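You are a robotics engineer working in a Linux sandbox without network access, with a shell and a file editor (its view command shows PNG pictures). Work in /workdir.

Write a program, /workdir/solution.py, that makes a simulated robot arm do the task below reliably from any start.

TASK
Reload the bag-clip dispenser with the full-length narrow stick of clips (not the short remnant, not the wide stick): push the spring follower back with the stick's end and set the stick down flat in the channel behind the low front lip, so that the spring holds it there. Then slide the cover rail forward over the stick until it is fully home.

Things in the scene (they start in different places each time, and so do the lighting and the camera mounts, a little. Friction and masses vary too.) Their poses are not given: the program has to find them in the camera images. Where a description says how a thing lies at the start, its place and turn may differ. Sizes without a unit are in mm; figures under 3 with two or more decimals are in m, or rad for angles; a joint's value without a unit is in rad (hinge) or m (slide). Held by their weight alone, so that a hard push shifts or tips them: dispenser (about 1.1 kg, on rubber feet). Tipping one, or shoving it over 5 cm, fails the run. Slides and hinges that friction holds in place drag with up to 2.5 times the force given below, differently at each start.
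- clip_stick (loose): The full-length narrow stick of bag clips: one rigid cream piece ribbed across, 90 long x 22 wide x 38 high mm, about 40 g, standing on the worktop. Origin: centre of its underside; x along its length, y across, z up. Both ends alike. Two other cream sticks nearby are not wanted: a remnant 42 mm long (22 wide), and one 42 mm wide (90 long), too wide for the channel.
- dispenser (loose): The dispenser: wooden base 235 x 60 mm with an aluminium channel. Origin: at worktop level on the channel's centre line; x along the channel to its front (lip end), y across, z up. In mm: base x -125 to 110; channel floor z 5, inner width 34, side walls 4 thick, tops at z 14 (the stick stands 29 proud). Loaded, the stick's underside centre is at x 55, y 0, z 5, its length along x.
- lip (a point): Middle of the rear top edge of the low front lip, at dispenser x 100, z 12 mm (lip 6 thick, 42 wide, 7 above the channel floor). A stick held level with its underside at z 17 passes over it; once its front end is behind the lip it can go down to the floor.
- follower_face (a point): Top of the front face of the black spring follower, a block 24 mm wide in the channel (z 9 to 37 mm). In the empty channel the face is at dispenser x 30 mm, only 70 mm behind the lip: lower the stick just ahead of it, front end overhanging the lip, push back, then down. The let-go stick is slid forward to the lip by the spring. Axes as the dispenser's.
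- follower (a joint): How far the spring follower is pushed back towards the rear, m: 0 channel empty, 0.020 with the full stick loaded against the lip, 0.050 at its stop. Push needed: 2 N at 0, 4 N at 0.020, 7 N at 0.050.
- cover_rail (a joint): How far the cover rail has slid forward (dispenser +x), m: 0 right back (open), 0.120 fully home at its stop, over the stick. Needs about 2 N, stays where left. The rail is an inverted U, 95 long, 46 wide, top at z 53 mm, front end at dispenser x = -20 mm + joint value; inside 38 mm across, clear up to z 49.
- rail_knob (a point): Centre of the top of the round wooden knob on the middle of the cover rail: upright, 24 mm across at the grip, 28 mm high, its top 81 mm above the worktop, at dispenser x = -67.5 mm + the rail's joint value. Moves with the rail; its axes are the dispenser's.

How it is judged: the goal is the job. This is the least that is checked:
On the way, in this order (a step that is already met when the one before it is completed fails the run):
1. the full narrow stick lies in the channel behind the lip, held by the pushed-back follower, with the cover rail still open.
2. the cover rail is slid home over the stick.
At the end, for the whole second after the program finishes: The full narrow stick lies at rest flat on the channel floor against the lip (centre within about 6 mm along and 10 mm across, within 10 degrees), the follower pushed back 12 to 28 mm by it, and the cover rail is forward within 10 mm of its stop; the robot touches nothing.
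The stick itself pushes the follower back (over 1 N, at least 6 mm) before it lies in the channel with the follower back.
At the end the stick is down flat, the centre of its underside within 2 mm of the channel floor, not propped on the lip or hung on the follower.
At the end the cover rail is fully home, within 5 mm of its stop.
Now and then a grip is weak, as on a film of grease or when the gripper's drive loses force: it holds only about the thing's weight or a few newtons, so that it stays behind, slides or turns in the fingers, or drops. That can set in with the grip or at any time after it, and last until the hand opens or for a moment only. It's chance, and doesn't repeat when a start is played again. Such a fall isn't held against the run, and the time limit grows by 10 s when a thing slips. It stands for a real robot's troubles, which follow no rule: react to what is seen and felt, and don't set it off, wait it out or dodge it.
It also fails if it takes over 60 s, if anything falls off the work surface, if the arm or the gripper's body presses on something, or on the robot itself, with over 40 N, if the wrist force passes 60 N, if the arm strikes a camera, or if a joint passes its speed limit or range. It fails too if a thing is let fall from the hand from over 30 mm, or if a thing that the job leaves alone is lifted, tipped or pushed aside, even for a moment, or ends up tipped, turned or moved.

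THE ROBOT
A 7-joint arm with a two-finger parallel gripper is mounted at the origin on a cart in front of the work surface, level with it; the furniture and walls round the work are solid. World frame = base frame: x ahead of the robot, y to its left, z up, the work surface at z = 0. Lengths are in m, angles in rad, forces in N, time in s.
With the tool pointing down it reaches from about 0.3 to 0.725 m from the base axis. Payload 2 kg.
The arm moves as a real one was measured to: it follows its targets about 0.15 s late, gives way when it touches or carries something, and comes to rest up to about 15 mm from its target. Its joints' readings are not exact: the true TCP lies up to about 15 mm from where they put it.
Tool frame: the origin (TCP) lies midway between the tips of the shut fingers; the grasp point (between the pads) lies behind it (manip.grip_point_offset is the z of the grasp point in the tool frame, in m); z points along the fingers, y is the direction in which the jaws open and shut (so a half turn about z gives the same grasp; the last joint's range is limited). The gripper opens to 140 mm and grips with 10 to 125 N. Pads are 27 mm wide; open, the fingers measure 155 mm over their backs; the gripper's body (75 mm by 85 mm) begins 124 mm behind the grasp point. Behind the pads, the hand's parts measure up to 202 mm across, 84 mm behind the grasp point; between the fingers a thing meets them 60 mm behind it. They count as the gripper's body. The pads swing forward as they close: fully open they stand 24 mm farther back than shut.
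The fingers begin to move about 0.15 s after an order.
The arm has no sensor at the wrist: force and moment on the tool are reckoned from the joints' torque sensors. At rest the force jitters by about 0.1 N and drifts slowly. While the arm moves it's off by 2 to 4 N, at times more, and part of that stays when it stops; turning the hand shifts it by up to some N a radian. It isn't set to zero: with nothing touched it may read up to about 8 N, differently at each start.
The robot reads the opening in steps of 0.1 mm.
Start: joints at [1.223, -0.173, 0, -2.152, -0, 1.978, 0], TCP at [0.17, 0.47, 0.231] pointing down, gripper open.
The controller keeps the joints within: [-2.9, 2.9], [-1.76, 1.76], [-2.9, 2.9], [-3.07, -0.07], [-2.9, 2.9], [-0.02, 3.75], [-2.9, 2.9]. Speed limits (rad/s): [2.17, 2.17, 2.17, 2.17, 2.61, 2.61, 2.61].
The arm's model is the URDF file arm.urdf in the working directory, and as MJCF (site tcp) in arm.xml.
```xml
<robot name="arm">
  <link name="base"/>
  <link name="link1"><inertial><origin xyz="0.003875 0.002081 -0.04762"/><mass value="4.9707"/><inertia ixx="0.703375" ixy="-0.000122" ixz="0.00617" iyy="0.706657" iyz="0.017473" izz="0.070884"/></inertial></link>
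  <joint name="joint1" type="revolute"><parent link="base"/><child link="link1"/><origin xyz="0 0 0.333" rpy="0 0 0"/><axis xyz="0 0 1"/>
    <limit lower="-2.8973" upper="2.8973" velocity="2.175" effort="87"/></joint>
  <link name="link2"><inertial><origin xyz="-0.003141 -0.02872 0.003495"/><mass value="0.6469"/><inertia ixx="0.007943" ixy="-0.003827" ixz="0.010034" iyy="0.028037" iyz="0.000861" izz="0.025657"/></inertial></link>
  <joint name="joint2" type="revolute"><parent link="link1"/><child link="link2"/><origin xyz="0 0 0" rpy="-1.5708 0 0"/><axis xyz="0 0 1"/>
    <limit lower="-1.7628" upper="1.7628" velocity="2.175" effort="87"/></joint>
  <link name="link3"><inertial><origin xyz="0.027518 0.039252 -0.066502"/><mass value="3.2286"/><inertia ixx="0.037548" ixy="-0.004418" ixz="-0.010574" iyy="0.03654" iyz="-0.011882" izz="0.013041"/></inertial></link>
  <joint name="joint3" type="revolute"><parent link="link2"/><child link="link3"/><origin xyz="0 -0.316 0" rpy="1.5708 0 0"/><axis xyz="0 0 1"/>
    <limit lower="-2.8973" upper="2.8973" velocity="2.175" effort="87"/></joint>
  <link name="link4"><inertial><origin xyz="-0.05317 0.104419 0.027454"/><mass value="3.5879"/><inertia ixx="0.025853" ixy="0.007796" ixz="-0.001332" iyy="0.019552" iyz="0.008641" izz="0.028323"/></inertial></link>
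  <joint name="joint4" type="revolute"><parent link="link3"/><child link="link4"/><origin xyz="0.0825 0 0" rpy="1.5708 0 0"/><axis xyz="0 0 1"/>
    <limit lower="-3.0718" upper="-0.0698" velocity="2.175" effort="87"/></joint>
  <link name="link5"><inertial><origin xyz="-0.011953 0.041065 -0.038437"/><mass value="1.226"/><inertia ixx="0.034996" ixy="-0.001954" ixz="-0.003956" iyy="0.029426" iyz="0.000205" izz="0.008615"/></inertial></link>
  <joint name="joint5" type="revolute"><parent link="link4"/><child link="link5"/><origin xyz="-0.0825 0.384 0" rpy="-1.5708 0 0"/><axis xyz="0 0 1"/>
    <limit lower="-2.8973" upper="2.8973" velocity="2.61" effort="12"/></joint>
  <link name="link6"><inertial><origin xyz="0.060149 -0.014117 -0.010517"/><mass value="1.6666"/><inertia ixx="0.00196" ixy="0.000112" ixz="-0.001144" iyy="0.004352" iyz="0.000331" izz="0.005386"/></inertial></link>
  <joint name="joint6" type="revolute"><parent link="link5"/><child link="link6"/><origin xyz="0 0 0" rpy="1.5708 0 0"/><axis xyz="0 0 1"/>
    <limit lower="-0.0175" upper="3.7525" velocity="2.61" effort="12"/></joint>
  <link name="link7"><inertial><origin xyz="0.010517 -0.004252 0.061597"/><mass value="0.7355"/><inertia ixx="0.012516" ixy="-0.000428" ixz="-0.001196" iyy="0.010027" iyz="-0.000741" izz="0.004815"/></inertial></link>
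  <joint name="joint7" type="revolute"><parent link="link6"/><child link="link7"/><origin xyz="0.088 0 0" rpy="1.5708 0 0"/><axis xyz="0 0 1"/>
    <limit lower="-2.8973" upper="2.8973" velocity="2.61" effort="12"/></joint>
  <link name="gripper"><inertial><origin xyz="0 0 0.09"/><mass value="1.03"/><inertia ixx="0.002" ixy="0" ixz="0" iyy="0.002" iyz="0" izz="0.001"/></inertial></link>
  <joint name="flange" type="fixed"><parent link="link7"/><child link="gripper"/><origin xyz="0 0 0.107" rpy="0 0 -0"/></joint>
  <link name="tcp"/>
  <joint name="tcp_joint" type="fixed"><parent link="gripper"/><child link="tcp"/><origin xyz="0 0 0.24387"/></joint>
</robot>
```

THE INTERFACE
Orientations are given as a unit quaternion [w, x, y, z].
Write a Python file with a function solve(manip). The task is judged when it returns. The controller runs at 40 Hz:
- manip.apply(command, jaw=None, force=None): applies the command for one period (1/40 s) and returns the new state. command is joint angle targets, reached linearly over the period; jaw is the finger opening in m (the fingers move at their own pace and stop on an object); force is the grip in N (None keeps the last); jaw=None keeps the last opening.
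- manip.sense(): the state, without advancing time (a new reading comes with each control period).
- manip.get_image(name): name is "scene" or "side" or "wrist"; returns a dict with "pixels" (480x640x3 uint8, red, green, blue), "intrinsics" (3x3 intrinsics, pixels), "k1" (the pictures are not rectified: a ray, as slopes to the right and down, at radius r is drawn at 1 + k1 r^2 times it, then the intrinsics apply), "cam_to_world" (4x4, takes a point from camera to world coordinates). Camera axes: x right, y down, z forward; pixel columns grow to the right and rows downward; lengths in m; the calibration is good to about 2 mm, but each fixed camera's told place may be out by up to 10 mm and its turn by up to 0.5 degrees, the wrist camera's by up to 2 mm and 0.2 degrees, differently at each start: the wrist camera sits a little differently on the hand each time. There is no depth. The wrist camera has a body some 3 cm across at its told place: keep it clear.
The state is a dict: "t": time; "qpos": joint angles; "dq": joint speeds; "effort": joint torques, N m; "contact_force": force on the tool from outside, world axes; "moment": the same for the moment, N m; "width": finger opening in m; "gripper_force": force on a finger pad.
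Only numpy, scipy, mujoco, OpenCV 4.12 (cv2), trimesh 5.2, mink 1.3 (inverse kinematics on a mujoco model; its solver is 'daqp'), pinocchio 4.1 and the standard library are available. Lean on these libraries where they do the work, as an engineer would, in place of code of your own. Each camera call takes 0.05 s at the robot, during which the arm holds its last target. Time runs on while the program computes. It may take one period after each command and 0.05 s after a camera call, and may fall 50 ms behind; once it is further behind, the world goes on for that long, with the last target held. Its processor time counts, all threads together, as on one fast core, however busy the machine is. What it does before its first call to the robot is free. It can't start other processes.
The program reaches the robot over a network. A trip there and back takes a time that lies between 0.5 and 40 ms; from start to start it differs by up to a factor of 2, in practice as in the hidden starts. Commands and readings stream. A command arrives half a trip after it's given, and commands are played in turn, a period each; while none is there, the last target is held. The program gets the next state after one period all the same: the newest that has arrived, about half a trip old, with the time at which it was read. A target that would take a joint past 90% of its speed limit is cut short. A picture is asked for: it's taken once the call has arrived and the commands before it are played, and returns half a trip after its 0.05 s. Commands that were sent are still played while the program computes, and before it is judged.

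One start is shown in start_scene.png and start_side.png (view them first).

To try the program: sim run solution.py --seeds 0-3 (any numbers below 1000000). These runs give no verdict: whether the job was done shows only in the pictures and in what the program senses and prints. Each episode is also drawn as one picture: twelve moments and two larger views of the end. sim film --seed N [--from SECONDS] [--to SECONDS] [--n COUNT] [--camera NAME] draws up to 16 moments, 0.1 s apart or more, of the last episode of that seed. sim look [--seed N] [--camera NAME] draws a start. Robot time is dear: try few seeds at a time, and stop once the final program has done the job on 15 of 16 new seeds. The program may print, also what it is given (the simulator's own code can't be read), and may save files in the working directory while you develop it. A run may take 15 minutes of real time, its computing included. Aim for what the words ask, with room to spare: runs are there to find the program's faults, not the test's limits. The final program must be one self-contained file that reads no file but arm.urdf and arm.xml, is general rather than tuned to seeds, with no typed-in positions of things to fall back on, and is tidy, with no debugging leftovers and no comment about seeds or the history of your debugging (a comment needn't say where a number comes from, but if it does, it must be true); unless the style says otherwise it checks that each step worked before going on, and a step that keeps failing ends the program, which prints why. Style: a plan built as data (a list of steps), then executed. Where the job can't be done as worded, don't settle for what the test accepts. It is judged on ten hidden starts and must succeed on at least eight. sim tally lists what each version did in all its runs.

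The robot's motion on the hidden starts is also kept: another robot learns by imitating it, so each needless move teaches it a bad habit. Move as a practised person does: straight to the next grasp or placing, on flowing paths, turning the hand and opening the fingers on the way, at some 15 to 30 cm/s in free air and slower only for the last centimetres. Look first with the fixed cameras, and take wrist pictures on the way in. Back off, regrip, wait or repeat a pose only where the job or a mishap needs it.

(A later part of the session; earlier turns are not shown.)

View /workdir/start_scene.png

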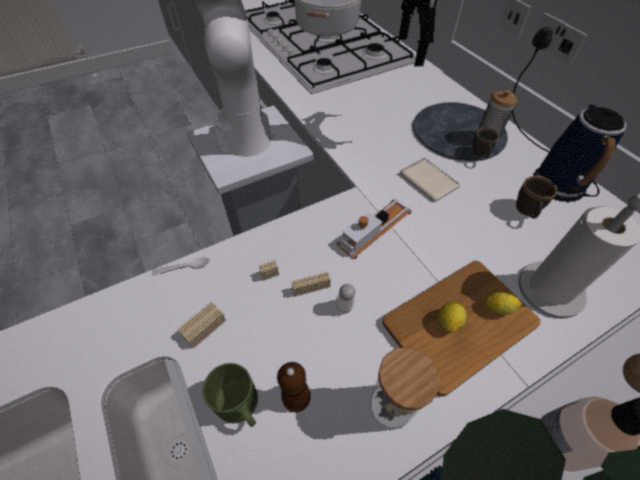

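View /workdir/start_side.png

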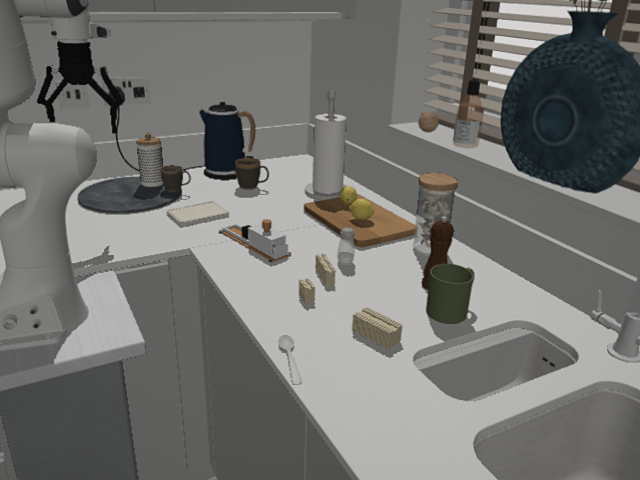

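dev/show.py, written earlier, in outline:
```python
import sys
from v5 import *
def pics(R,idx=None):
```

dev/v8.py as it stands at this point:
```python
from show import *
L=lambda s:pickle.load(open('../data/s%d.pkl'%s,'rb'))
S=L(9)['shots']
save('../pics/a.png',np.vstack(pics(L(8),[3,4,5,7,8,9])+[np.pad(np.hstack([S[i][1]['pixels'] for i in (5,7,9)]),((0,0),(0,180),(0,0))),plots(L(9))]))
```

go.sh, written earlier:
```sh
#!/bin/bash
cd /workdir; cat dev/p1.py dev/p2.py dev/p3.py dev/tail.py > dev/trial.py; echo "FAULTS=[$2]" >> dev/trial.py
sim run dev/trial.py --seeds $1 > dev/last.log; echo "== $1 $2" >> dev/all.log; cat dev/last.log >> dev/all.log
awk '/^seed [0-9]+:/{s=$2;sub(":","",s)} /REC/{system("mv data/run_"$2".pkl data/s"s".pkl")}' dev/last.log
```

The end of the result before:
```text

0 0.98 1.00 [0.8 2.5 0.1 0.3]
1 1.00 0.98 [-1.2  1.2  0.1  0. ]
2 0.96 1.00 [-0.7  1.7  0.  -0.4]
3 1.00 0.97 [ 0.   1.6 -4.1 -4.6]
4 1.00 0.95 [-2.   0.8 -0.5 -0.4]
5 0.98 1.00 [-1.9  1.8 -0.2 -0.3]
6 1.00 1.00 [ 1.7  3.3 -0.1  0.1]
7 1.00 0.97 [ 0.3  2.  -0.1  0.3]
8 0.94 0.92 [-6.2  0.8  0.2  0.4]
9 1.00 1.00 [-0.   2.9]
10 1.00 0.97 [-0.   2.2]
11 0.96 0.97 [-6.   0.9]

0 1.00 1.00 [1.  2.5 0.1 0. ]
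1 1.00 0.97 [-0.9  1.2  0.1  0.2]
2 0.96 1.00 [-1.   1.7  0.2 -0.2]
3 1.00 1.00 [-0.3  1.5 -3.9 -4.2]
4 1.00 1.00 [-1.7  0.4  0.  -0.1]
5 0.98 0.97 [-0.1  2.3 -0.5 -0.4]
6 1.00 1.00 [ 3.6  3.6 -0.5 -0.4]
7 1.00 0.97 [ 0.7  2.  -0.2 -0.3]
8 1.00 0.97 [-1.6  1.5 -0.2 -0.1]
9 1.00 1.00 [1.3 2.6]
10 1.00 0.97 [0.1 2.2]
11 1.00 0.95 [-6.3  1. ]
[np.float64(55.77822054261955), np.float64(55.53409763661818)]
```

```bash
cd /workdir/dev; cat > v8.py <<'E'
from show import *
L=lambda s:pickle.load(open('../data/s%d.pkl'%s,'rb'))
save('../pics/a.png',np.hstack([pics(L(s),[i])[0][:,:320] for s,i in ((11,3),(11,4),(5,3),(6,3),(4,2),(7,3))]))
E
python v8.py
```

View /workdir/pics/a.png

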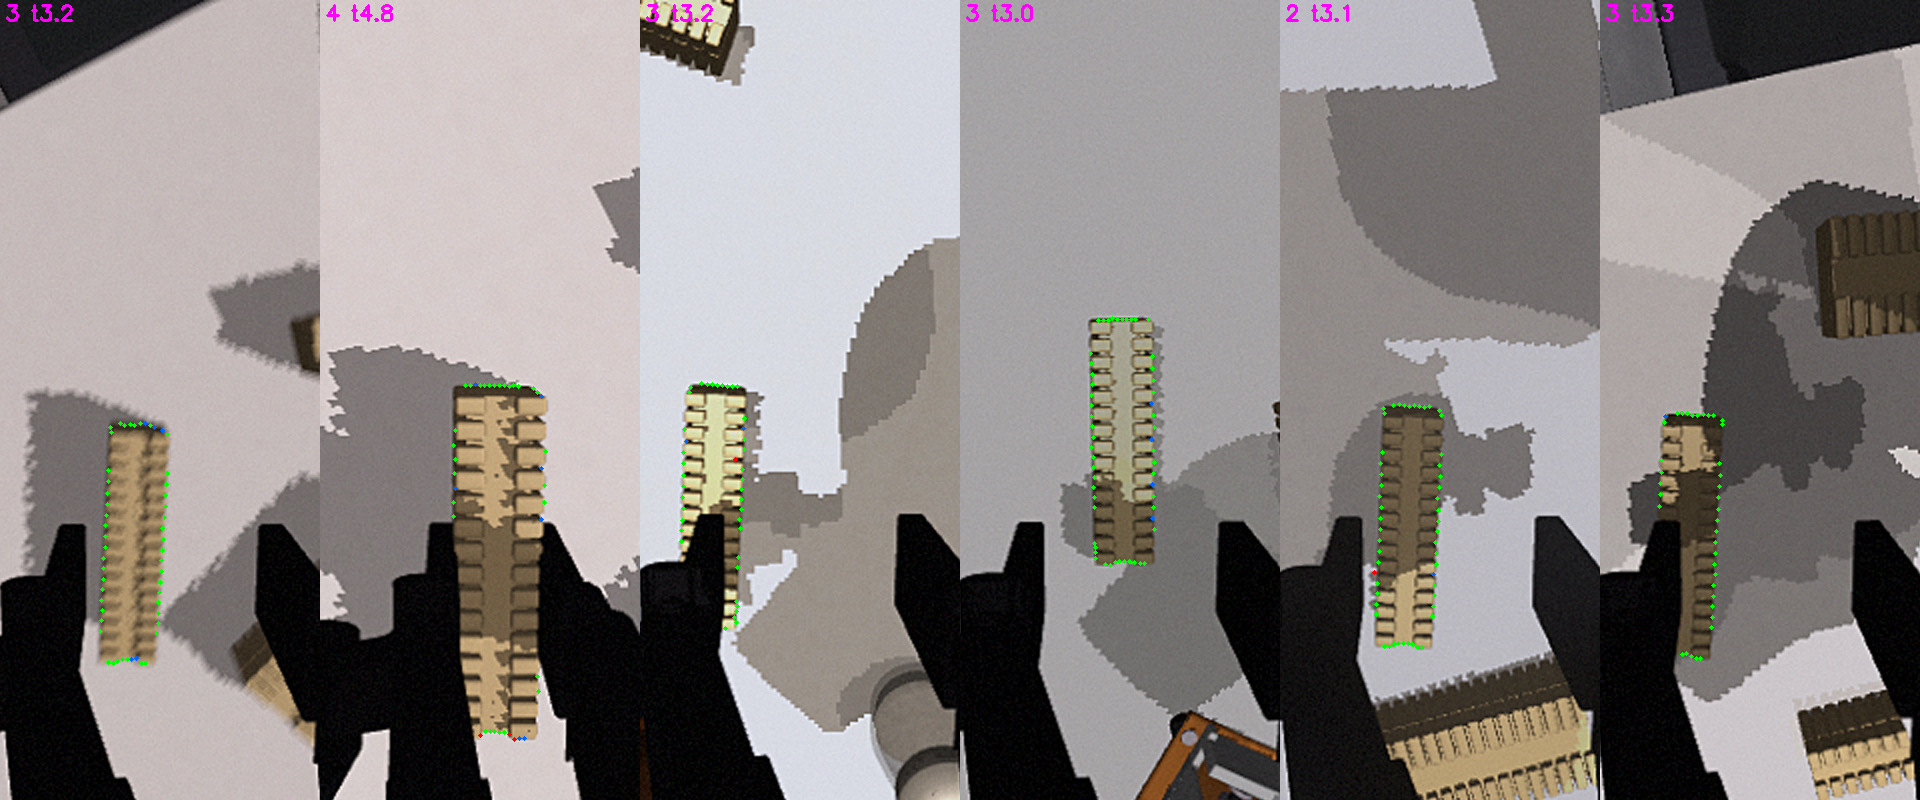

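```bash
cd /workdir/dev && cat p1.py
```

```bash
cd /workdir/dev && cat p2.py
```

```bash
cd /workdir/dev && cat p3.py
```

```bash
cd /workdir/dev && cat tail.py go.sh show.py v13.py v10.py; ls . data; cd ..; sim tally
```

```text
"""Reload the bag-clip dispenser with the full narrow stick and close its cover rail.

The fixed cameras tell the sticks apart and give rough places. Wrist pictures, taken on the way in,
give exact places in the frame of the arm's own joint readings, so that the errors of those readings
cancel. The job is the list PLAN at the end of the file; every step checks its own result.
"""
from collections import Counter, deque
from dataclasses import dataclass
from typing import Callable

import cv2
import mink
import mujoco
import numpy as np
from scipy.spatial.transform import Rotation

cv2.setNumThreads(1)

MM = 1e-3
PERIOD = 1 / 40
REACH = (0.28, 0.78)

# Sticks: length, width, height. A stick's frame is at its centre.
STICK = np.array([90, 22, 38]) * MM
OTHER_STICKS = (np.array([42, 22, 38]) * MM, np.array([90, 42, 38]) * MM)
ROUNDING, GROOVE_WIDTH, GROOVE_DEPTH, SEAM_Z = 3 * MM, 8 * MM, 2.5 * MM, 9 * MM
UNIT_BOX = np.array([[x, y, z] for x in (-.5, .5) for y in (-.5, .5) for z in (-.5, .5)])

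# The dispenser, in its own frame.
FLOOR_Z, LIP_X, LIP_HEIGHT = 5 * MM, 100 * MM, 7 * MM
FOLLOWER_X, FOLLOWER_TOP = 30 * MM, 37 * MM
KNOB_X, KNOB_WIDTH, RAIL_TRAVEL = -67.5 * MM, 24 * MM, 120 * MM


class StepFailed(Exception):
    """A step's check did not pass."""


def require(condition, complaint):
    if not condition:
        raise StepFailed(complaint)


# ---------------------------------------------------------------- geometry

def frame(position=(0, 0, 0), yaw=0.0, pitch=0.0, roll=0.0):
    T = np.eye(4)
    T[:3, :3] = Rotation.from_euler("ZYX", [yaw, pitch, roll]).as_matrix()
    T[:3, 3] = position
    return T

def carry(T, points):
    return points @ T[:3, :3].T + T[:3, 3]

def heading(T):
    return np.arctan2(T[1, 0], T[0, 0])

def slope(T):
    """Pitch: positive when the x axis points downhill."""
    return -np.arcsin(T[2, 0])


def apart(A, B):
    return np.linalg.norm(A[:2, 3] - B[:2, 3])


def grid(xs, ys, z):
    """Points from coordinates in mm."""
    return np.array([[x, y, z] for x in xs for y in ys]) * MM


def wrap(angle):
    return (angle + np.pi) % (2 * np.pi) - np.pi


def ramp(x, zero, one):
    return np.clip((x - zero) / (one - zero), 0, 1)

def in_reach(p):
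    r = np.hypot(p[..., 0], p[..., 1])
    return (r > REACH[0]) & (r < REACH[1]) & (p[..., 0] > 0)

# ---------------------------------------------------------------- pictures

def sample(image, uv):
    return cv2.remap(image, uv.astype(np.float32), None, cv2.INTER_LINEAR)

def grown(mask, size):
    return cv2.dilate(mask.astype(np.uint8), np.ones((size, size), np.uint8))


def opened(mask, size):
    return cv2.morphologyEx(mask.astype(np.uint8), cv2.MORPH_OPEN, np.ones((size, size), np.uint8))


class View:
    """One picture: its camera's geometry, and maps of the materials it shows.

    Colours are taken relative to the worktop's, so that they hardly change with light or shade.
    `wood` and `dark` run from 0 to 1; `cream` is about 1 on a stick and more in warm light;
    `clear` is 0 where the fingers hide the scene. `hand` is the hand's pose for a wrist picture.
    """

    def __init__(self, shot, camera_to_hand=None):
        self.pixels = shot["pixels"]
        self.pose, K = np.array(shot["cam_to_world"]), np.array(shot["intrinsics"])
        self.eye, self.focal, self.centre, self.k1 = self.pose[:3, 3], K[0, 0], K[:2, 2], shot["k1"]
        rgb = self.pixels.astype(np.float32) + 6
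        coarse = rgb[::8, ::8].reshape(-1, 3)
        brightness = coarse.min(axis=1)
        worktop = np.median(coarse[brightness >= np.percentile(brightness, 75)], axis=0)
        r, g, b = (c - w for c, w in zip(cv2.split(cv2.GaussianBlur(cv2.log(rgb), (5, 5), 0.8)), np.log(worktop)))
        red, yellow = r - g, g - b
        self.hand, self.clear = None, np.ones_like(r)
        if camera_to_hand is not None:
            self.hand = self.pose @ camera_to_hand
            count, labels = cv2.connectedComponents(opened((r < -1.4) & (cv2.blur(red, (5, 5)) < 0.25), 5))
            is_finger = np.isin(np.arange(count), labels[-1]) & (np.arange(count) > 0)
            self.clear -= grown(is_finger[labels], 3)
        self.light = r
        self.tint = cv2.transform(rgb, np.array([[1, -1, 0], [0, 1, -1]]) / worktop)
        self.wood = ramp(red, 0.08, 0.32) * ramp(r, -2.2, -1.8) * self.clear
        self.dark = ramp(r, -0.6, -1.0) * (1 - self.wood) * self.clear
        self.cream = (np.maximum(yellow, 0) / 0.25 * ramp(red - 0.35 * yellow, 0.15, 0.09) * self.clear
                      * ((red > -0.09) & (yellow < 0.7) & (r > -1.9)))

    def project(self, points):
        c = (points - self.eye) @ self.pose[:3, :3]
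        s = c[..., :2] / c[..., 2:]
        return s * (1 + self.k1 * np.minimum((s * s).sum(-1, keepdims=True), 2)) * self.focal + self.centre

    def pixel_size(self, point):
        return (point - self.eye) @ self.pose[:3, 2] / self.focal

    def on_plane(self, uv, z):
        s = drawn = (uv - self.centre) / self.focal
        for _ in range(3):
            s = drawn / (1 + self.k1 * (s * s).sum(-1, keepdims=True))
        ray = np.concatenate([s, np.ones_like(s[..., :1])], -1) @ self.pose[:3, :3].T
        return self.eye + ray * (z - self.eye[2]) / np.minimum(ray[..., 2:], -1e-6)


def find_edges(view, material, clear, uv, outward, reach):
    """Where `material` ends near each pixel, along its outward direction; whether it does; whether in sight."""
    steps = np.arange(-reach - 3, reach + 3.1, 0.5)
    line = uv[:, None] + steps[:, None] * outward[:, None]
    profile, seen = sample(material, line), sample(clear, line)
    kernel = np.array([[.5, 1, 1, 1, 1, 1, 0, -1, -1, -1, -1, -1, -.5]]) / 5.5
    drop = cv2.filter2D(profile, -1, kernel) * (cv2.erode(seen, np.ones((1, 13))) > 0.5)
    best = (drop - 0.15 * np.abs(steps) / reach)[:, 6:-6].argmax(axis=1) + 6
    rows = np.arange(len(uv))
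    tint = sample(view.tint, line[rows[:, None], best[:, None] + np.arange(-5, 6)])
    inside, outside = tint[:, :2].mean(axis=1, keepdims=True), tint[:, -2:].mean(axis=1, keepdims=True)
    covered = ((tint - outside) * (inside - outside)).sum(axis=2) / (((inside - outside) ** 2).sum(axis=2) + 1e-6)
    offset = steps[best] + 0.5 * (np.clip(covered, 0, 1).sum(axis=1) - 5.5)
    visible = seen[:, len(steps) // 2 - 6:len(steps) // 2 + 7].min(axis=1) > 0.5
    return uv + offset[:, None] * outward, drop[rows, best] > 0.22, visible


def fit_edges(view, model, edges, spread, reaches):
    """Fit a model's edges to the picture, searching `reaches` pixels round them in turn.

    model(x, marks) gives the world points of edge marks for parameters x, which are expected within
    `spread` of zero. edges(x) gives the material's map, the map of what is unobstructed, the marks
    that face the camera, and marks a little farther along each edge (the material is on its left).
    Returns x and the share of the marks in sight that agree with it.
    """
    spread = np.asarray(spread, float)
    x = np.zeros(len(spread))
    for reach in reaches:
        material, clear, marks, onward = edges(x)
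        uv = view.project(model(x, marks))
        tangent = view.project(model(x, onward)) - uv
        outward = tangent[:, ::-1] * [-1, 1] / (np.linalg.norm(tangent, axis=1, keepdims=True) + 1e-9)
        uv, found, in_sight = find_edges(view, material, clear, uv, outward, reach)

        def errors(x):
            return ((view.project(model(x, marks)) - uv) * outward).sum(axis=1)[found]

        e, step = errors(x), np.zeros(len(x))
        J = np.stack([errors(x + d) - e for d in np.diag(0.01 * spread)], axis=1) / 0.01
        for outlier in reach / np.arange(1, 5):
            weighted = J.T * 0.5 / (1 + ((e + J @ step) / outlier) ** 2)
            step = -np.linalg.solve(weighted @ J + np.eye(len(x)), weighted @ e + x / spread)
        x = x + step * spread
    trace("fit", view=view, uv=uv[found], e=errors(x))
    return x, (np.abs(errors(x)) < 1.5).sum() / max((in_sight | found).sum(), 20)
```

```text
# ---------------------------------------------------------------- seeing the sticks

ANGLES = np.linspace(0, 2 * np.pi, 24, endpoint=False)
COMPASS = np.stack([np.cos(ANGLES), np.sin(ANGLES)])
HEADINGS = Rotation.from_euler("z", np.arange(0, 180, 4)[:, None], degrees=True)

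# Postures: the turns that a stick may have, and the height of its centre.
UPRIGHT_TURNS, LYING_TURNS = HEADINGS.as_matrix(), (HEADINGS * Rotation.from_euler("x", np.pi / 2)).as_matrix()
STANDING = [(UPRIGHT_TURNS, STICK[2] / 2)]
FALLEN = [(turns, half + support) for turns, half in ((UPRIGHT_TURNS, STICK[2] / 2), (LYING_TURNS, STICK[1] / 2))
          for support in (0.0, 14 * MM, 53 * MM)]


def cream_patches(view):
    """Outlines of the stick-sized cream patches within reach, cut at several levels of creaminess."""
    for level in (0.2, 0.45, 0.8, 1.2):
        for contour in cv2.findContours(opened(view.cream > level, 3), cv2.RETR_LIST, cv2.CHAIN_APPROX_SIMPLE)[0]:
            area = cv2.contourArea(contour)
            if area > 60:
                place = view.on_plane(contour[:, 0].mean(axis=0), STICK[2] / 2)
                if in_reach(place) and 6e-4 < area * view.pixel_size(place) ** 2 < 9e-3:
                    yield contour[:, 0].astype(float)


def match_box(view, outline, size, postures=STANDING):
    """Misfit and pose of the box that best matches an outline's extent in every direction."""
    extent, matches = (outline @ COMPASS).max(axis=0), []
    for turns, height in postures:
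        place = view.on_plane((outline.min(axis=0) + outline.max(axis=0)) / 2, height)
        pixel = view.pixel_size(place)
        corners = np.einsum("nij,kj->nki", turns, UNIT_BOX * (size - 2 * ROUNDING))
        excess = extent - (view.project(place + corners) @ COMPASS).max(axis=1)
        shift = excess @ COMPASS.T * 2 / len(ANGLES)
        excess = (excess - shift @ COMPASS + 1) * pixel - ROUNDING
        misfit = np.hypot(excess.std(axis=1), 0.5 * excess.mean(axis=1))
        best = misfit.argmin()
        T = frame(view.on_plane(view.project(place) + shift[best], height))
        T[:3, :3] = turns[best]
        matches.append((misfit[best], T))
    return min(matches, key=lambda match: match[0])


def stick_guesses(view, postures, size=STICK):
    """Rough poses of the patches that could be such a stick, the best match first, one for each place."""
    matches = sorted((match_box(view, outline, size, postures) for outline in cream_patches(view)),
                     key=lambda match: match[0])
    guesses = []
    for misfit, T in matches:
        if misfit < 5 * MM and all(apart(T, other) > 20 * MM for other in guesses):
            guesses.append(T)
    return guesses


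def fit_stick(view, guess, spread, reaches=(12, 6, 4, 3), covered=0.0, size=STICK):
    """The stick's pose from its silhouette, and the share of the silhouette that agrees.

    `spread` is for x, y, z, yaw, pitch and roll in the stick's frame; `covered` is the height up to
    which the follower hides its rear end.
    """
    corners = UNIT_BOX * size
    corners[(corners[:, 0] < 0) & (corners[:, 2] < 0), 2] += np.clip(covered - 5 * MM, 0, 0.9 * STICK[2])

    def pose(x):
        return guess @ frame(x[:3], *x[3:])

    def edges(x):
        uv = view.project(carry(pose(x), corners))
        hull = cv2.convexHull(uv.astype(np.float32), clockwise=True, returnPoints=False)[:, 0]
        marks = []
        for i, j in zip(hull, np.roll(hull, -1)):
            count = int(np.clip(np.linalg.norm(uv[j] - uv[i]) / 3, 1, 16))
            share = 0.12 + 0.76 * (np.arange(count)[:, None] + 0.5) / count
            marks.append([corners[i] + s * (corners[j] - corners[i]) for s in (share, share + 0.01)])
        marks = np.concatenate(marks, axis=1)
        marks[..., 2] -= GROOVE_DEPTH * ((np.abs(marks[0, :, 1]) < GROOVE_WIDTH / 2) & (marks[0, :, 2] > 0.49 * STICK[2]))
        return view.cream, view.clear, *marks

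    x, agreement = fit_edges(view, lambda x, marks: carry(pose(x), marks), edges, spread, reaches)
    trace("stick", x=x, agree=agreement)
    return pose(x), agreement


def rate_sticks(view):
    """Pose of each standing stick, and by how much the wanted size explains it better than the others."""
    fits = [(size is STICK, *fit_stick(view, T, [0.005, 0.005, 1e-4, 0.1, 1e-3, 1e-3], (4, 3), size=size))
            for size in (STICK, *OTHER_STICKS) for T in stick_guesses(view, STANDING, size)]
    rated = []
    for wanted, T, agreement in sorted(fits, key=lambda fit: -fit[2]):
        if agreement > 0.5 and all(apart(T, other) > 25 * MM for other, _ in rated):
            rival = max((a for w, U, a in fits if w != wanted and apart(T, U) < 25 * MM), default=0.5)
            rated.append((T, agreement - rival if wanted else rival - agreement))
    return rated


def top_side_out(view, T):
    """A lying stick's pose with its z toward its top, which a seam along the upper face shows."""
    def seam_depth(sign):
        lines = grid(range(-42, 43), (np.sign(T[2, 1]) * STICK[1] / 2 / MM,), 0)[None] + [0, 0, 1] * (
            sign * (SEAM_Z + np.arange(-4, 4.1, 0.5) * MM))[:, None, None]
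        light = sample(view.light, view.project(carry(T, lines))).mean(axis=1)
        return (np.minimum(light[:-8], light[8:]) - light[4:-4]).max()

    trace("note", seam=[seam_depth(1) * 100, seam_depth(-1) * 100])
    return T if seam_depth(1) > seam_depth(-1) else T @ frame(pitch=np.pi)


def free_spot(view, shun):
    """The middle of the roomiest patch of bare worktop at a handy reach, well away from the point `shun`."""
    cell = 4 * MM
    ground = np.stack(np.meshgrid(np.arange(0, REACH[1], cell), np.arange(-0.5, 0.5, cell), 0.0), -1)[:, :, 0]
    light = cv2.medianBlur(sample(view.light + 10, view.project(ground)), 3) - 10
    bare = (light > -0.4) & (np.abs(light - cv2.medianBlur(light, 5)) < 0.03)
    bare &= cv2.morphologyEx(light, cv2.MORPH_GRADIENT, np.ones((3, 3), np.uint8)) < 0.06
    room = cv2.distanceTransform(np.pad(bare, 1).astype(np.uint8), cv2.DIST_L2, 5)[1:-1, 1:-1]
    handy = (np.abs(np.linalg.norm(ground, axis=-1) - 0.52) < 0.07) & (np.abs(ground[..., 1]) < 0.8 * ground[..., 0])
    handy &= np.linalg.norm(ground[..., :2] - shun[:2], axis=-1) > 0.17
    trace("room", room=room * handy * cell, bare=bare)
    return ground.reshape(-1, 3)[(room * handy).argmax(), :2]


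# ---------------------------------------------------------------- seeing the dispenser

def edge_marks(part, *lines):
    """Rows (x, y, z, part) along each line (a, b, count), and the same rows a little farther on."""
    points = np.vstack([np.linspace(a, b, count) for a, b, count in lines])
    onward = np.vstack([np.tile(np.subtract(b, a) * 0.01, (count, 1)) for a, b, count in lines])
    return np.insert(np.stack([points, points + onward]) * MM, 3, part, axis=2)


# Spots on and round the open, empty dispenser: (points, material, +1 if it is there or -1 if not).
FLOOR_CUE = (grid((55, 70, 85), (-7, 0, 7), 5), "wood", 1)
KNOB_CUE = (grid((-66, -60), (-4, 4), 78), "wood", 1)
CUES = (FLOOR_CUE, KNOB_CUE,
        (grid(range(-110, 101, 30), (-26, 26), 5), "wood", 1),
        (grid((7, 25), (-7, 7), 35), "dark", 1),
        (grid((-98, -35, -25), (-12, 12), 53), "wood", -1),
        (np.vstack([grid(range(-110, 101, 42), (-38, 38), 0), grid((-138, 120), (-20, 20), 0)]), "wood", -1))
REAR_END_CUES = ((grid((-123.5, -111, -107, -100), (-27, 27), 5), "wood", 1),
                 (grid((-127, -130, -134, -140), (-27, 27), 5), "wood", -1))
KNOB_TOP_CUES = ((grid((-75, -67.5, -60), (-5, 0, 5), 80), "wood", 1),
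                 (grid((-92, -86, -49, -43), (-5, 0, 5), 70), "wood", -1))
NUDGES = np.array([[x, y, 10 * turn] for x in (0, -1, 1) for y in (0, -1, 1) for turn in (0, -1, 1)]) * MM
NEARBY = np.array([[x, y, turn] for x in range(-32, 33, 4) for y in range(-32, 33, 4) for turn in (-50, 0, 50)]) * MM

# Edges that have wood on their left, seen from above.
BASE, RAIL, KNOB, FOLLOWER = range(4)
RIM = [(-67.5 + 12 * np.cos(a), 12 * np.sin(a), 80) for a in ANGLES]
WOOD_EDGES = np.concatenate([
    edge_marks(BASE, ((-105, -30, 5), (92, -30, 5), 24), ((92, 30, 5), (-105, 30, 5), 24),
               ((110, -27, 5), (110, -23, 5), 3), ((110, 23, 5), (110, 27, 5), 3),
               ((-125, 28, 5), (-125, 24, 5), 4), ((-125, -24, 5), (-125, -28, 5), 4), ((100, -13, 5), (100, 13, 5), 6)),
    edge_marks(RAIL, ((-20, 12, 53), (-20, 6, 53), 4), ((-20, -6, 53), (-20, -12, 53), 4)),
    edge_marks(KNOB, *((a, b, 1) for a, b in zip(RIM, RIM[1:] + RIM[:1]))),
    edge_marks(FOLLOWER, ((30, 8, 36), (30, -8, 36), 8), ((3.5, -9, 36), (3.5, -4, 36), 4),
               ((3.5, 4, 36), (3.5, 9, 36), 4))], axis=1)


@dataclass
class Dispenser:
    pose: np.ndarray
    rail: float = 4 * MM
    follower: float = 0.0

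    def point(self, x, y, z):
        return carry(self.pose, np.array([x, y, z]))


def cue_score(view, poses, cues=CUES):
    """How well each pose (x, y, yaw) of the dispenser explains the picture."""
    c, s, score = np.cos(poses[:, 2:]), np.sin(poses[:, 2:]), 0
    for points, material, sign in cues:
        x, y, z = points.T
        world = np.stack(np.broadcast_arrays(poses[:, :1] + c * x - s * y, poses[:, 1:2] + s * x + c * y, z), -1)
        score = score + sign * sample(getattr(view, material), view.project(world)).mean(axis=1)
    return score


def best_dispenser(view, poses):
    """Score and dispenser reached by climbing from the best of these poses."""
    best = poses[np.argsort(-cue_score(view, poses))[:6]]
    for size in (5, 4, 3, 2, 1):
        trials = best[:, None] + size * NUDGES
        scores = cue_score(view, trials.reshape(-1, 3)).reshape(len(best), -1)
        best = trials[np.arange(len(best)), scores.argmax(axis=1)]
    x, y, yaw = best[scores.max(axis=1).argmax()]
    return scores.max(), Dispenser(frame((x, y, 0), yaw))


def search_dispenser(view):
    """Try every narrow wooden patch within reach as the channel's floor, at every heading."""
    wood = (view.wood > 0.5).astype(np.uint8)
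    wood -= opened(wood, 17)
    uv = np.argwhere(cv2.erode(wood, np.ones((3, 3), np.uint8))[::2, ::2])[:, ::-1] * 2
    floor = view.on_plane(uv, FLOOR_Z)
    floor = floor[in_reach(floor)][:800]
    if not len(floor):
        return 0.0, None
    yaw, x = np.radians(np.arange(0, 360, 10)), FLOOR_CUE[0][:, 0].mean()
    poses = np.stack(np.broadcast_arrays(floor[:, :1] - x * np.cos(yaw), floor[:, 1:2] - x * np.sin(yaw), yaw), -1)
    poses = poses.reshape(-1, 3)
    return best_dispenser(view, poses[np.argsort(-cue_score(view, poses, [KNOB_CUE]))[:1500]])


def slide_search(view, pose, cues, shifts):
    """Of these shifts along the dispenser, the one at which the cues fit best."""
    poses = [*pose[:2, 3], heading(pose)] + shifts[:, None] * [*pose[:2, 0], 0]
    scores = cue_score(view, poses, cues)
    return np.median(shifts[scores > scores.max() - 0.1]), scores.max()


def measure_rail(view, guess):
    """The dispenser, and how sure that is, when its base and its rail may each have slid any way."""
    shift, base_score = slide_search(view, guess.pose, REAR_END_CUES, np.arange(-20, 80) * MM)
    pose = guess.pose @ frame((shift, 0, 0))
    rail, knob_score = slide_search(view, pose, KNOB_TOP_CUES, np.arange(-8, 128) * MM)
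    seen, agreement = fit_dispenser(view, Dispenser(pose, rail, guess.follower), 0.004, 0.005, (8, 4, 3))
    trace("note", shift=shift * 1e3, rail=rail * 1e3, scores=[base_score * 10, knob_score * 10])
    return seen, min(base_score, knob_score, agreement)


def fit_dispenser(view, guess, doubt, rail_doubt=1e-4, reaches=(12, 8, 4, 3)):
    """The dispenser's pose and joints from the edges of its wood, and the share of them that agree."""
    clear = view.clear * (1 - grown(opened(view.cream > 0.9, 5), 5))

    def state(x):
        return Dispenser(guess.pose @ frame(x[:3], *x[3:6]), guess.rail + x[6], guess.follower)

    def slid(now, marks):
        travel = np.array([0, now.rail, now.rail, -now.follower])
        return marks[:, :3] + travel[marks[:, 3:].astype(int)] * [1, 0, 0]

    def model(x, marks):
        now = state(x)
        return carry(now.pose, slid(now, marks))

    def edges(x):
        now = state(x)
        points, part = slid(now, WOOD_EDGES[0]), WOOD_EDGES[0, :, 3]
        eye, knob = carry(np.linalg.inv(now.pose), view.eye), np.array([KNOB_X + now.rail, 0])
        hidden = np.zeros(len(points), bool)
        for z in (15 * MM, 35 * MM, 53 * MM):
            ray = points + (eye - points) * (z - points[:, 2:]) / (eye[2] - points[:, 2:])
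            hidden |= (np.abs(ray[:, :2] - knob) < [50 * MM, 25 * MM]).all(axis=1) & (points[:, 2] < 50 * MM)
        hidden |= (part == KNOB) & ((points[:, :2] - knob) @ (eye[:2] - knob) > KNOB_WIDTH / 2 * 10 * MM)
        hidden |= (part == FOLLOWER) & (WOOD_EDGES[0, :, 0] > 10 * MM) & (now.follower > 0)
        return view.wood, clear, *WOOD_EDGES[:, ~hidden]

    spread = [doubt, doubt, 0.6 * doubt, 5 * doubt, 0.005, 0.01, rail_doubt]
    x, agreement = fit_edges(view, model, edges, spread, reaches)
    trace("disp", x=x, agree=agreement, state=state(x))
    return state(x), agreement


# ---------------------------------------------------------------- the arm

TOOL_DOWN = np.diag([1.0, -1.0, -1.0, 1.0])


@dataclass
class Stroke:
    """A smooth change of the hand's coordinates; overlapping strokes add up to one flowing path."""
    change: np.ndarray
    start: float
    duration: float
    ramp: float

    def done(self, clock):
        def run_up(t):
            u = np.clip(t / self.ramp, 0, 1)
            return self.ramp * (u - np.sin(np.pi * u) / np.pi) / 2 + max(t - self.ramp, 0)

        t, span = clock - self.start, self.duration - self.ramp
        return self.change * (run_up(t) - run_up(t - span)) / span


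class Arm:
    """Moves the hand in the coordinates (x, y, z, yaw, pitch), making up for the arm's lag and friction.

    The hand's frame is the tool's turned over, so that its z is up when the fingers point down.
    """

    # The arm's response, fitted to logged free motion and rounded.
    TOOL_STIFFNESS, TOOL_DAMPING = np.repeat([575.0, 11.0], 3), np.repeat([17.0, 1.5], 3)
    JOINT_STIFFNESS = np.diag([130.0, 82, 45, 43, 100, 47, 11])
    JOINT_DAMPING = np.diag([10.5, 10, 10, 6.7, 3.3, 3.2, 0.8])
    FRICTION = np.array([1.3, 1.35, 0.6, 0.8, 1.0, 1.5, 0.35])
    SAG = 3.5
    DELAY = 5
    # What is left over is trimmed out by integrating the tool's error into a force and a moment.
    TRIM_GAIN, TRIM_LIMIT = np.repeat([2200.0, 30.0], 3), np.repeat([7.0, 1.0], 3)

    def __init__(self, manip):
        self.manip = manip
        self.model = mujoco.MjModel.from_xml_path("arm.xml")
        self.wanted, self.actual = mink.Configuration(self.model), mink.Configuration(self.model)
        self.reach_task = mink.FrameTask("tcp", "site", 1.0, 0.5, lm_damping=1e-4)
        self.posture_task = mink.PostureTask(self.model, [1e-4, 1e-4, 2e-2, 1e-4, 1e-4, 1e-4, 1e-4])
        self.limits = [mink.ConfigurationLimit(self.model, min_distance_from_limits=0.06)]
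        self.state = manip.sense()
        q = np.array(self.state["qpos"])
        self.wanted.update(q)
        self.posture_task.set_target(q)
        self.path, self.sent = deque([q] * 3, maxlen=3), deque([q] * (self.DELAY + 1), maxlen=self.DELAY + 1)
        self.origin = np.array([*self.hand()[:3, 3], heading(self.hand()), 0.0])
        self.strokes, self.clock = [], 0.0
        self.trim, self.sliding, self.pressing = np.zeros(6), np.zeros(7), False
        self.load, self.applied_load = np.zeros(3), np.zeros(3)
        self.jaw = self.force = None
        self.forces = deque([self.state["contact_force"][2]], maxlen=4)
        self.camera_to_hand = np.linalg.inv(manip.get_image("wrist")["cam_to_world"]) @ self.hand()

    def hand(self):
        self.actual.update(self.state["qpos"])
        return self.actual.get_transform_frame_to_world("tcp", "site").as_matrix() @ TOOL_DOWN

    @property
    def goal(self):
        return self.origin + sum(stroke.change for stroke in self.strokes)

    @property
    def now(self):
        return self.origin + sum(stroke.done(self.clock) for stroke in self.strokes)

    @property
    def time_left(self):
        return max((s.start + s.duration - self.clock for s in self.strokes), default=0.0)

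    def glide(self, xy=None, z=None, yaw=None, pitch=None, speed=0.3, ramp=0.4, after=0.0):
        """Add a stroke that takes the given coordinates to new goals; returns when it will end."""
        goal = self.goal
        for index, value in ((slice(2), xy), (2, z), (3, yaw), (4, pitch)):
            if value is not None:
                goal[index] = value
        change = goal - self.goal
        span = max(np.linalg.norm(change[:3]) / speed, abs(change[3]) / 1.1, abs(change[4]) / 0.8, ramp)
        self.strokes.append(Stroke(change, self.clock + after, span + ramp, ramp))
        return after + span + ramp

    def tick(self, pace=1.0):
        self.clock += pace * PERIOD
        now = self.now
        self.reach_task.set_target(mink.SE3.from_matrix(frame(now[:3], *now[3:]) @ TOOL_DOWN))
        for _ in range(2):
            step = mink.solve_ik(self.wanted, [self.reach_task, self.posture_task], 1.0, "daqp", 1e-8, limits=self.limits)
            self.wanted.integrate_inplace(step, 1.0)
        q = self.wanted.q.copy()
        self.path.append(q)
        self.sent.append(q)
        speed = (q - self.path[1]) / PERIOD
        acceleration = (q - 2 * self.path[1] + self.path[0]) / PERIOD ** 2
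        J, inertial = np.zeros((6, 7)), np.zeros(7)
        mujoco.mj_forward(self.model, self.wanted.data)
        mujoco.mj_jacSite(self.model, self.wanted.data, J[:3], J[3:], self.model.site("tcp").id)
        mujoco.mj_mulM(self.model, self.wanted.data, inertial, np.clip(acceleration, -6, 6))
        error = J @ (self.sent[0] - self.state["qpos"])
        if self.pressing:
            error[2] = 0
        self.trim += self.TRIM_GAIN * PERIOD * error / (1 + speed @ speed / 0.2 ** 2)
        self.trim = np.clip(self.trim, -self.TRIM_LIMIT, self.TRIM_LIMIT)
        self.sliding = np.clip(self.sliding + speed * PERIOD / 0.002, -1, 1)
        self.applied_load += 0.25 * (self.load + [0, 0, self.SAG] - self.applied_load)
        torque = (inertial + (J.T * self.TOOL_DAMPING @ J + self.JOINT_DAMPING) @ speed
                  + self.FRICTION * self.sliding + J[:3].T @ self.applied_load + J.T @ self.trim)
        lead = np.linalg.solve(J.T * self.TOOL_STIFFNESS @ J + self.JOINT_STIFFNESS, torque)
        self.state = self.manip.apply(np.clip(q + lead, *self.model.jnt_range.T), self.jaw, self.force)
        self.forces.append(self.state["contact_force"][2])
        trace("tick", now=now, q=q, trim=self.trim.copy(), hand=self.hand())

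    def run(self, seconds, until=lambda: False):
        """Play the strokes for so long; returns True, at once, if `until` comes true."""
        for _ in range(round(seconds / PERIOD)):
            self.tick()
            if until():
                return True
        return False

    def finish(self, until=lambda: False, settle=0.15):
        return self.run(self.time_left + settle, until)

    def halt(self, seconds=0.3):
        """Slow to a stop along the path and forget the rest of it."""
        if self.time_left > 0:
            for u in np.linspace(0, np.pi, round(seconds / PERIOD))[1:]:
                self.tick((1 + np.cos(u)) / 2)
        self.origin, self.strokes = self.now, []

    def grip(self, force):
        """Shut the fingers until they stop; returns the opening."""
        self.jaw, self.force = 0.0, force
        self.run(0.2)
        widths = deque([np.inf] * 3, maxlen=3)
        self.run(1.5, lambda: widths.append(self.state["width"]) or np.ptp(widths) < 0.3 * MM)
        return self.state["width"]

    def relax(self):
        """Let any push that the hand has built up die away."""
        self.applied_load += self.trim[:3]
        self.trim[:3], self.load = 0.0, np.zeros(3)

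    def feel(self):
        """The upward force on the hand, averaged over the last few readings."""
        return np.mean(self.forces)

    def touch_down(self, lowest, speed=0.035):
        """Go down until something stops the hand, or to `lowest`; then rest there without pressing."""
        free, self.pressing = self.feel(), True
        self.glide(z=min(lowest, self.goal[2]), speed=speed, ramp=0.25)
        self.finish(lambda: self.feel() > free + 4.5 or self.hand()[2, 3] > self.now[2] + 5 * MM + 0.2 * speed)
        self.halt(0.12)
        self.run(self.glide(z=max(self.hand()[2, 3] - 2 * MM, self.goal[2]), ramp=0.12))
        self.pressing = False

    def lift_off(self, opening, z):
        """Open the fingers and start upward as they part; returns when the rise will end."""
        self.jaw = opening
        self.run(0.05)
        self.relax()
        end = self.glide(z=z, speed=0.17, ramp=0.35)
        self.run(0.35)
        self.pressing = False
        return end - 0.35

    def look(self, camera="wrist"):
        view = View(self.manip.get_image(camera), self.camera_to_hand if camera == "wrist" else None)
        self.sent.extend([self.sent[-1]] * 3)
        self.state = self.manip.sense()
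        return view
```

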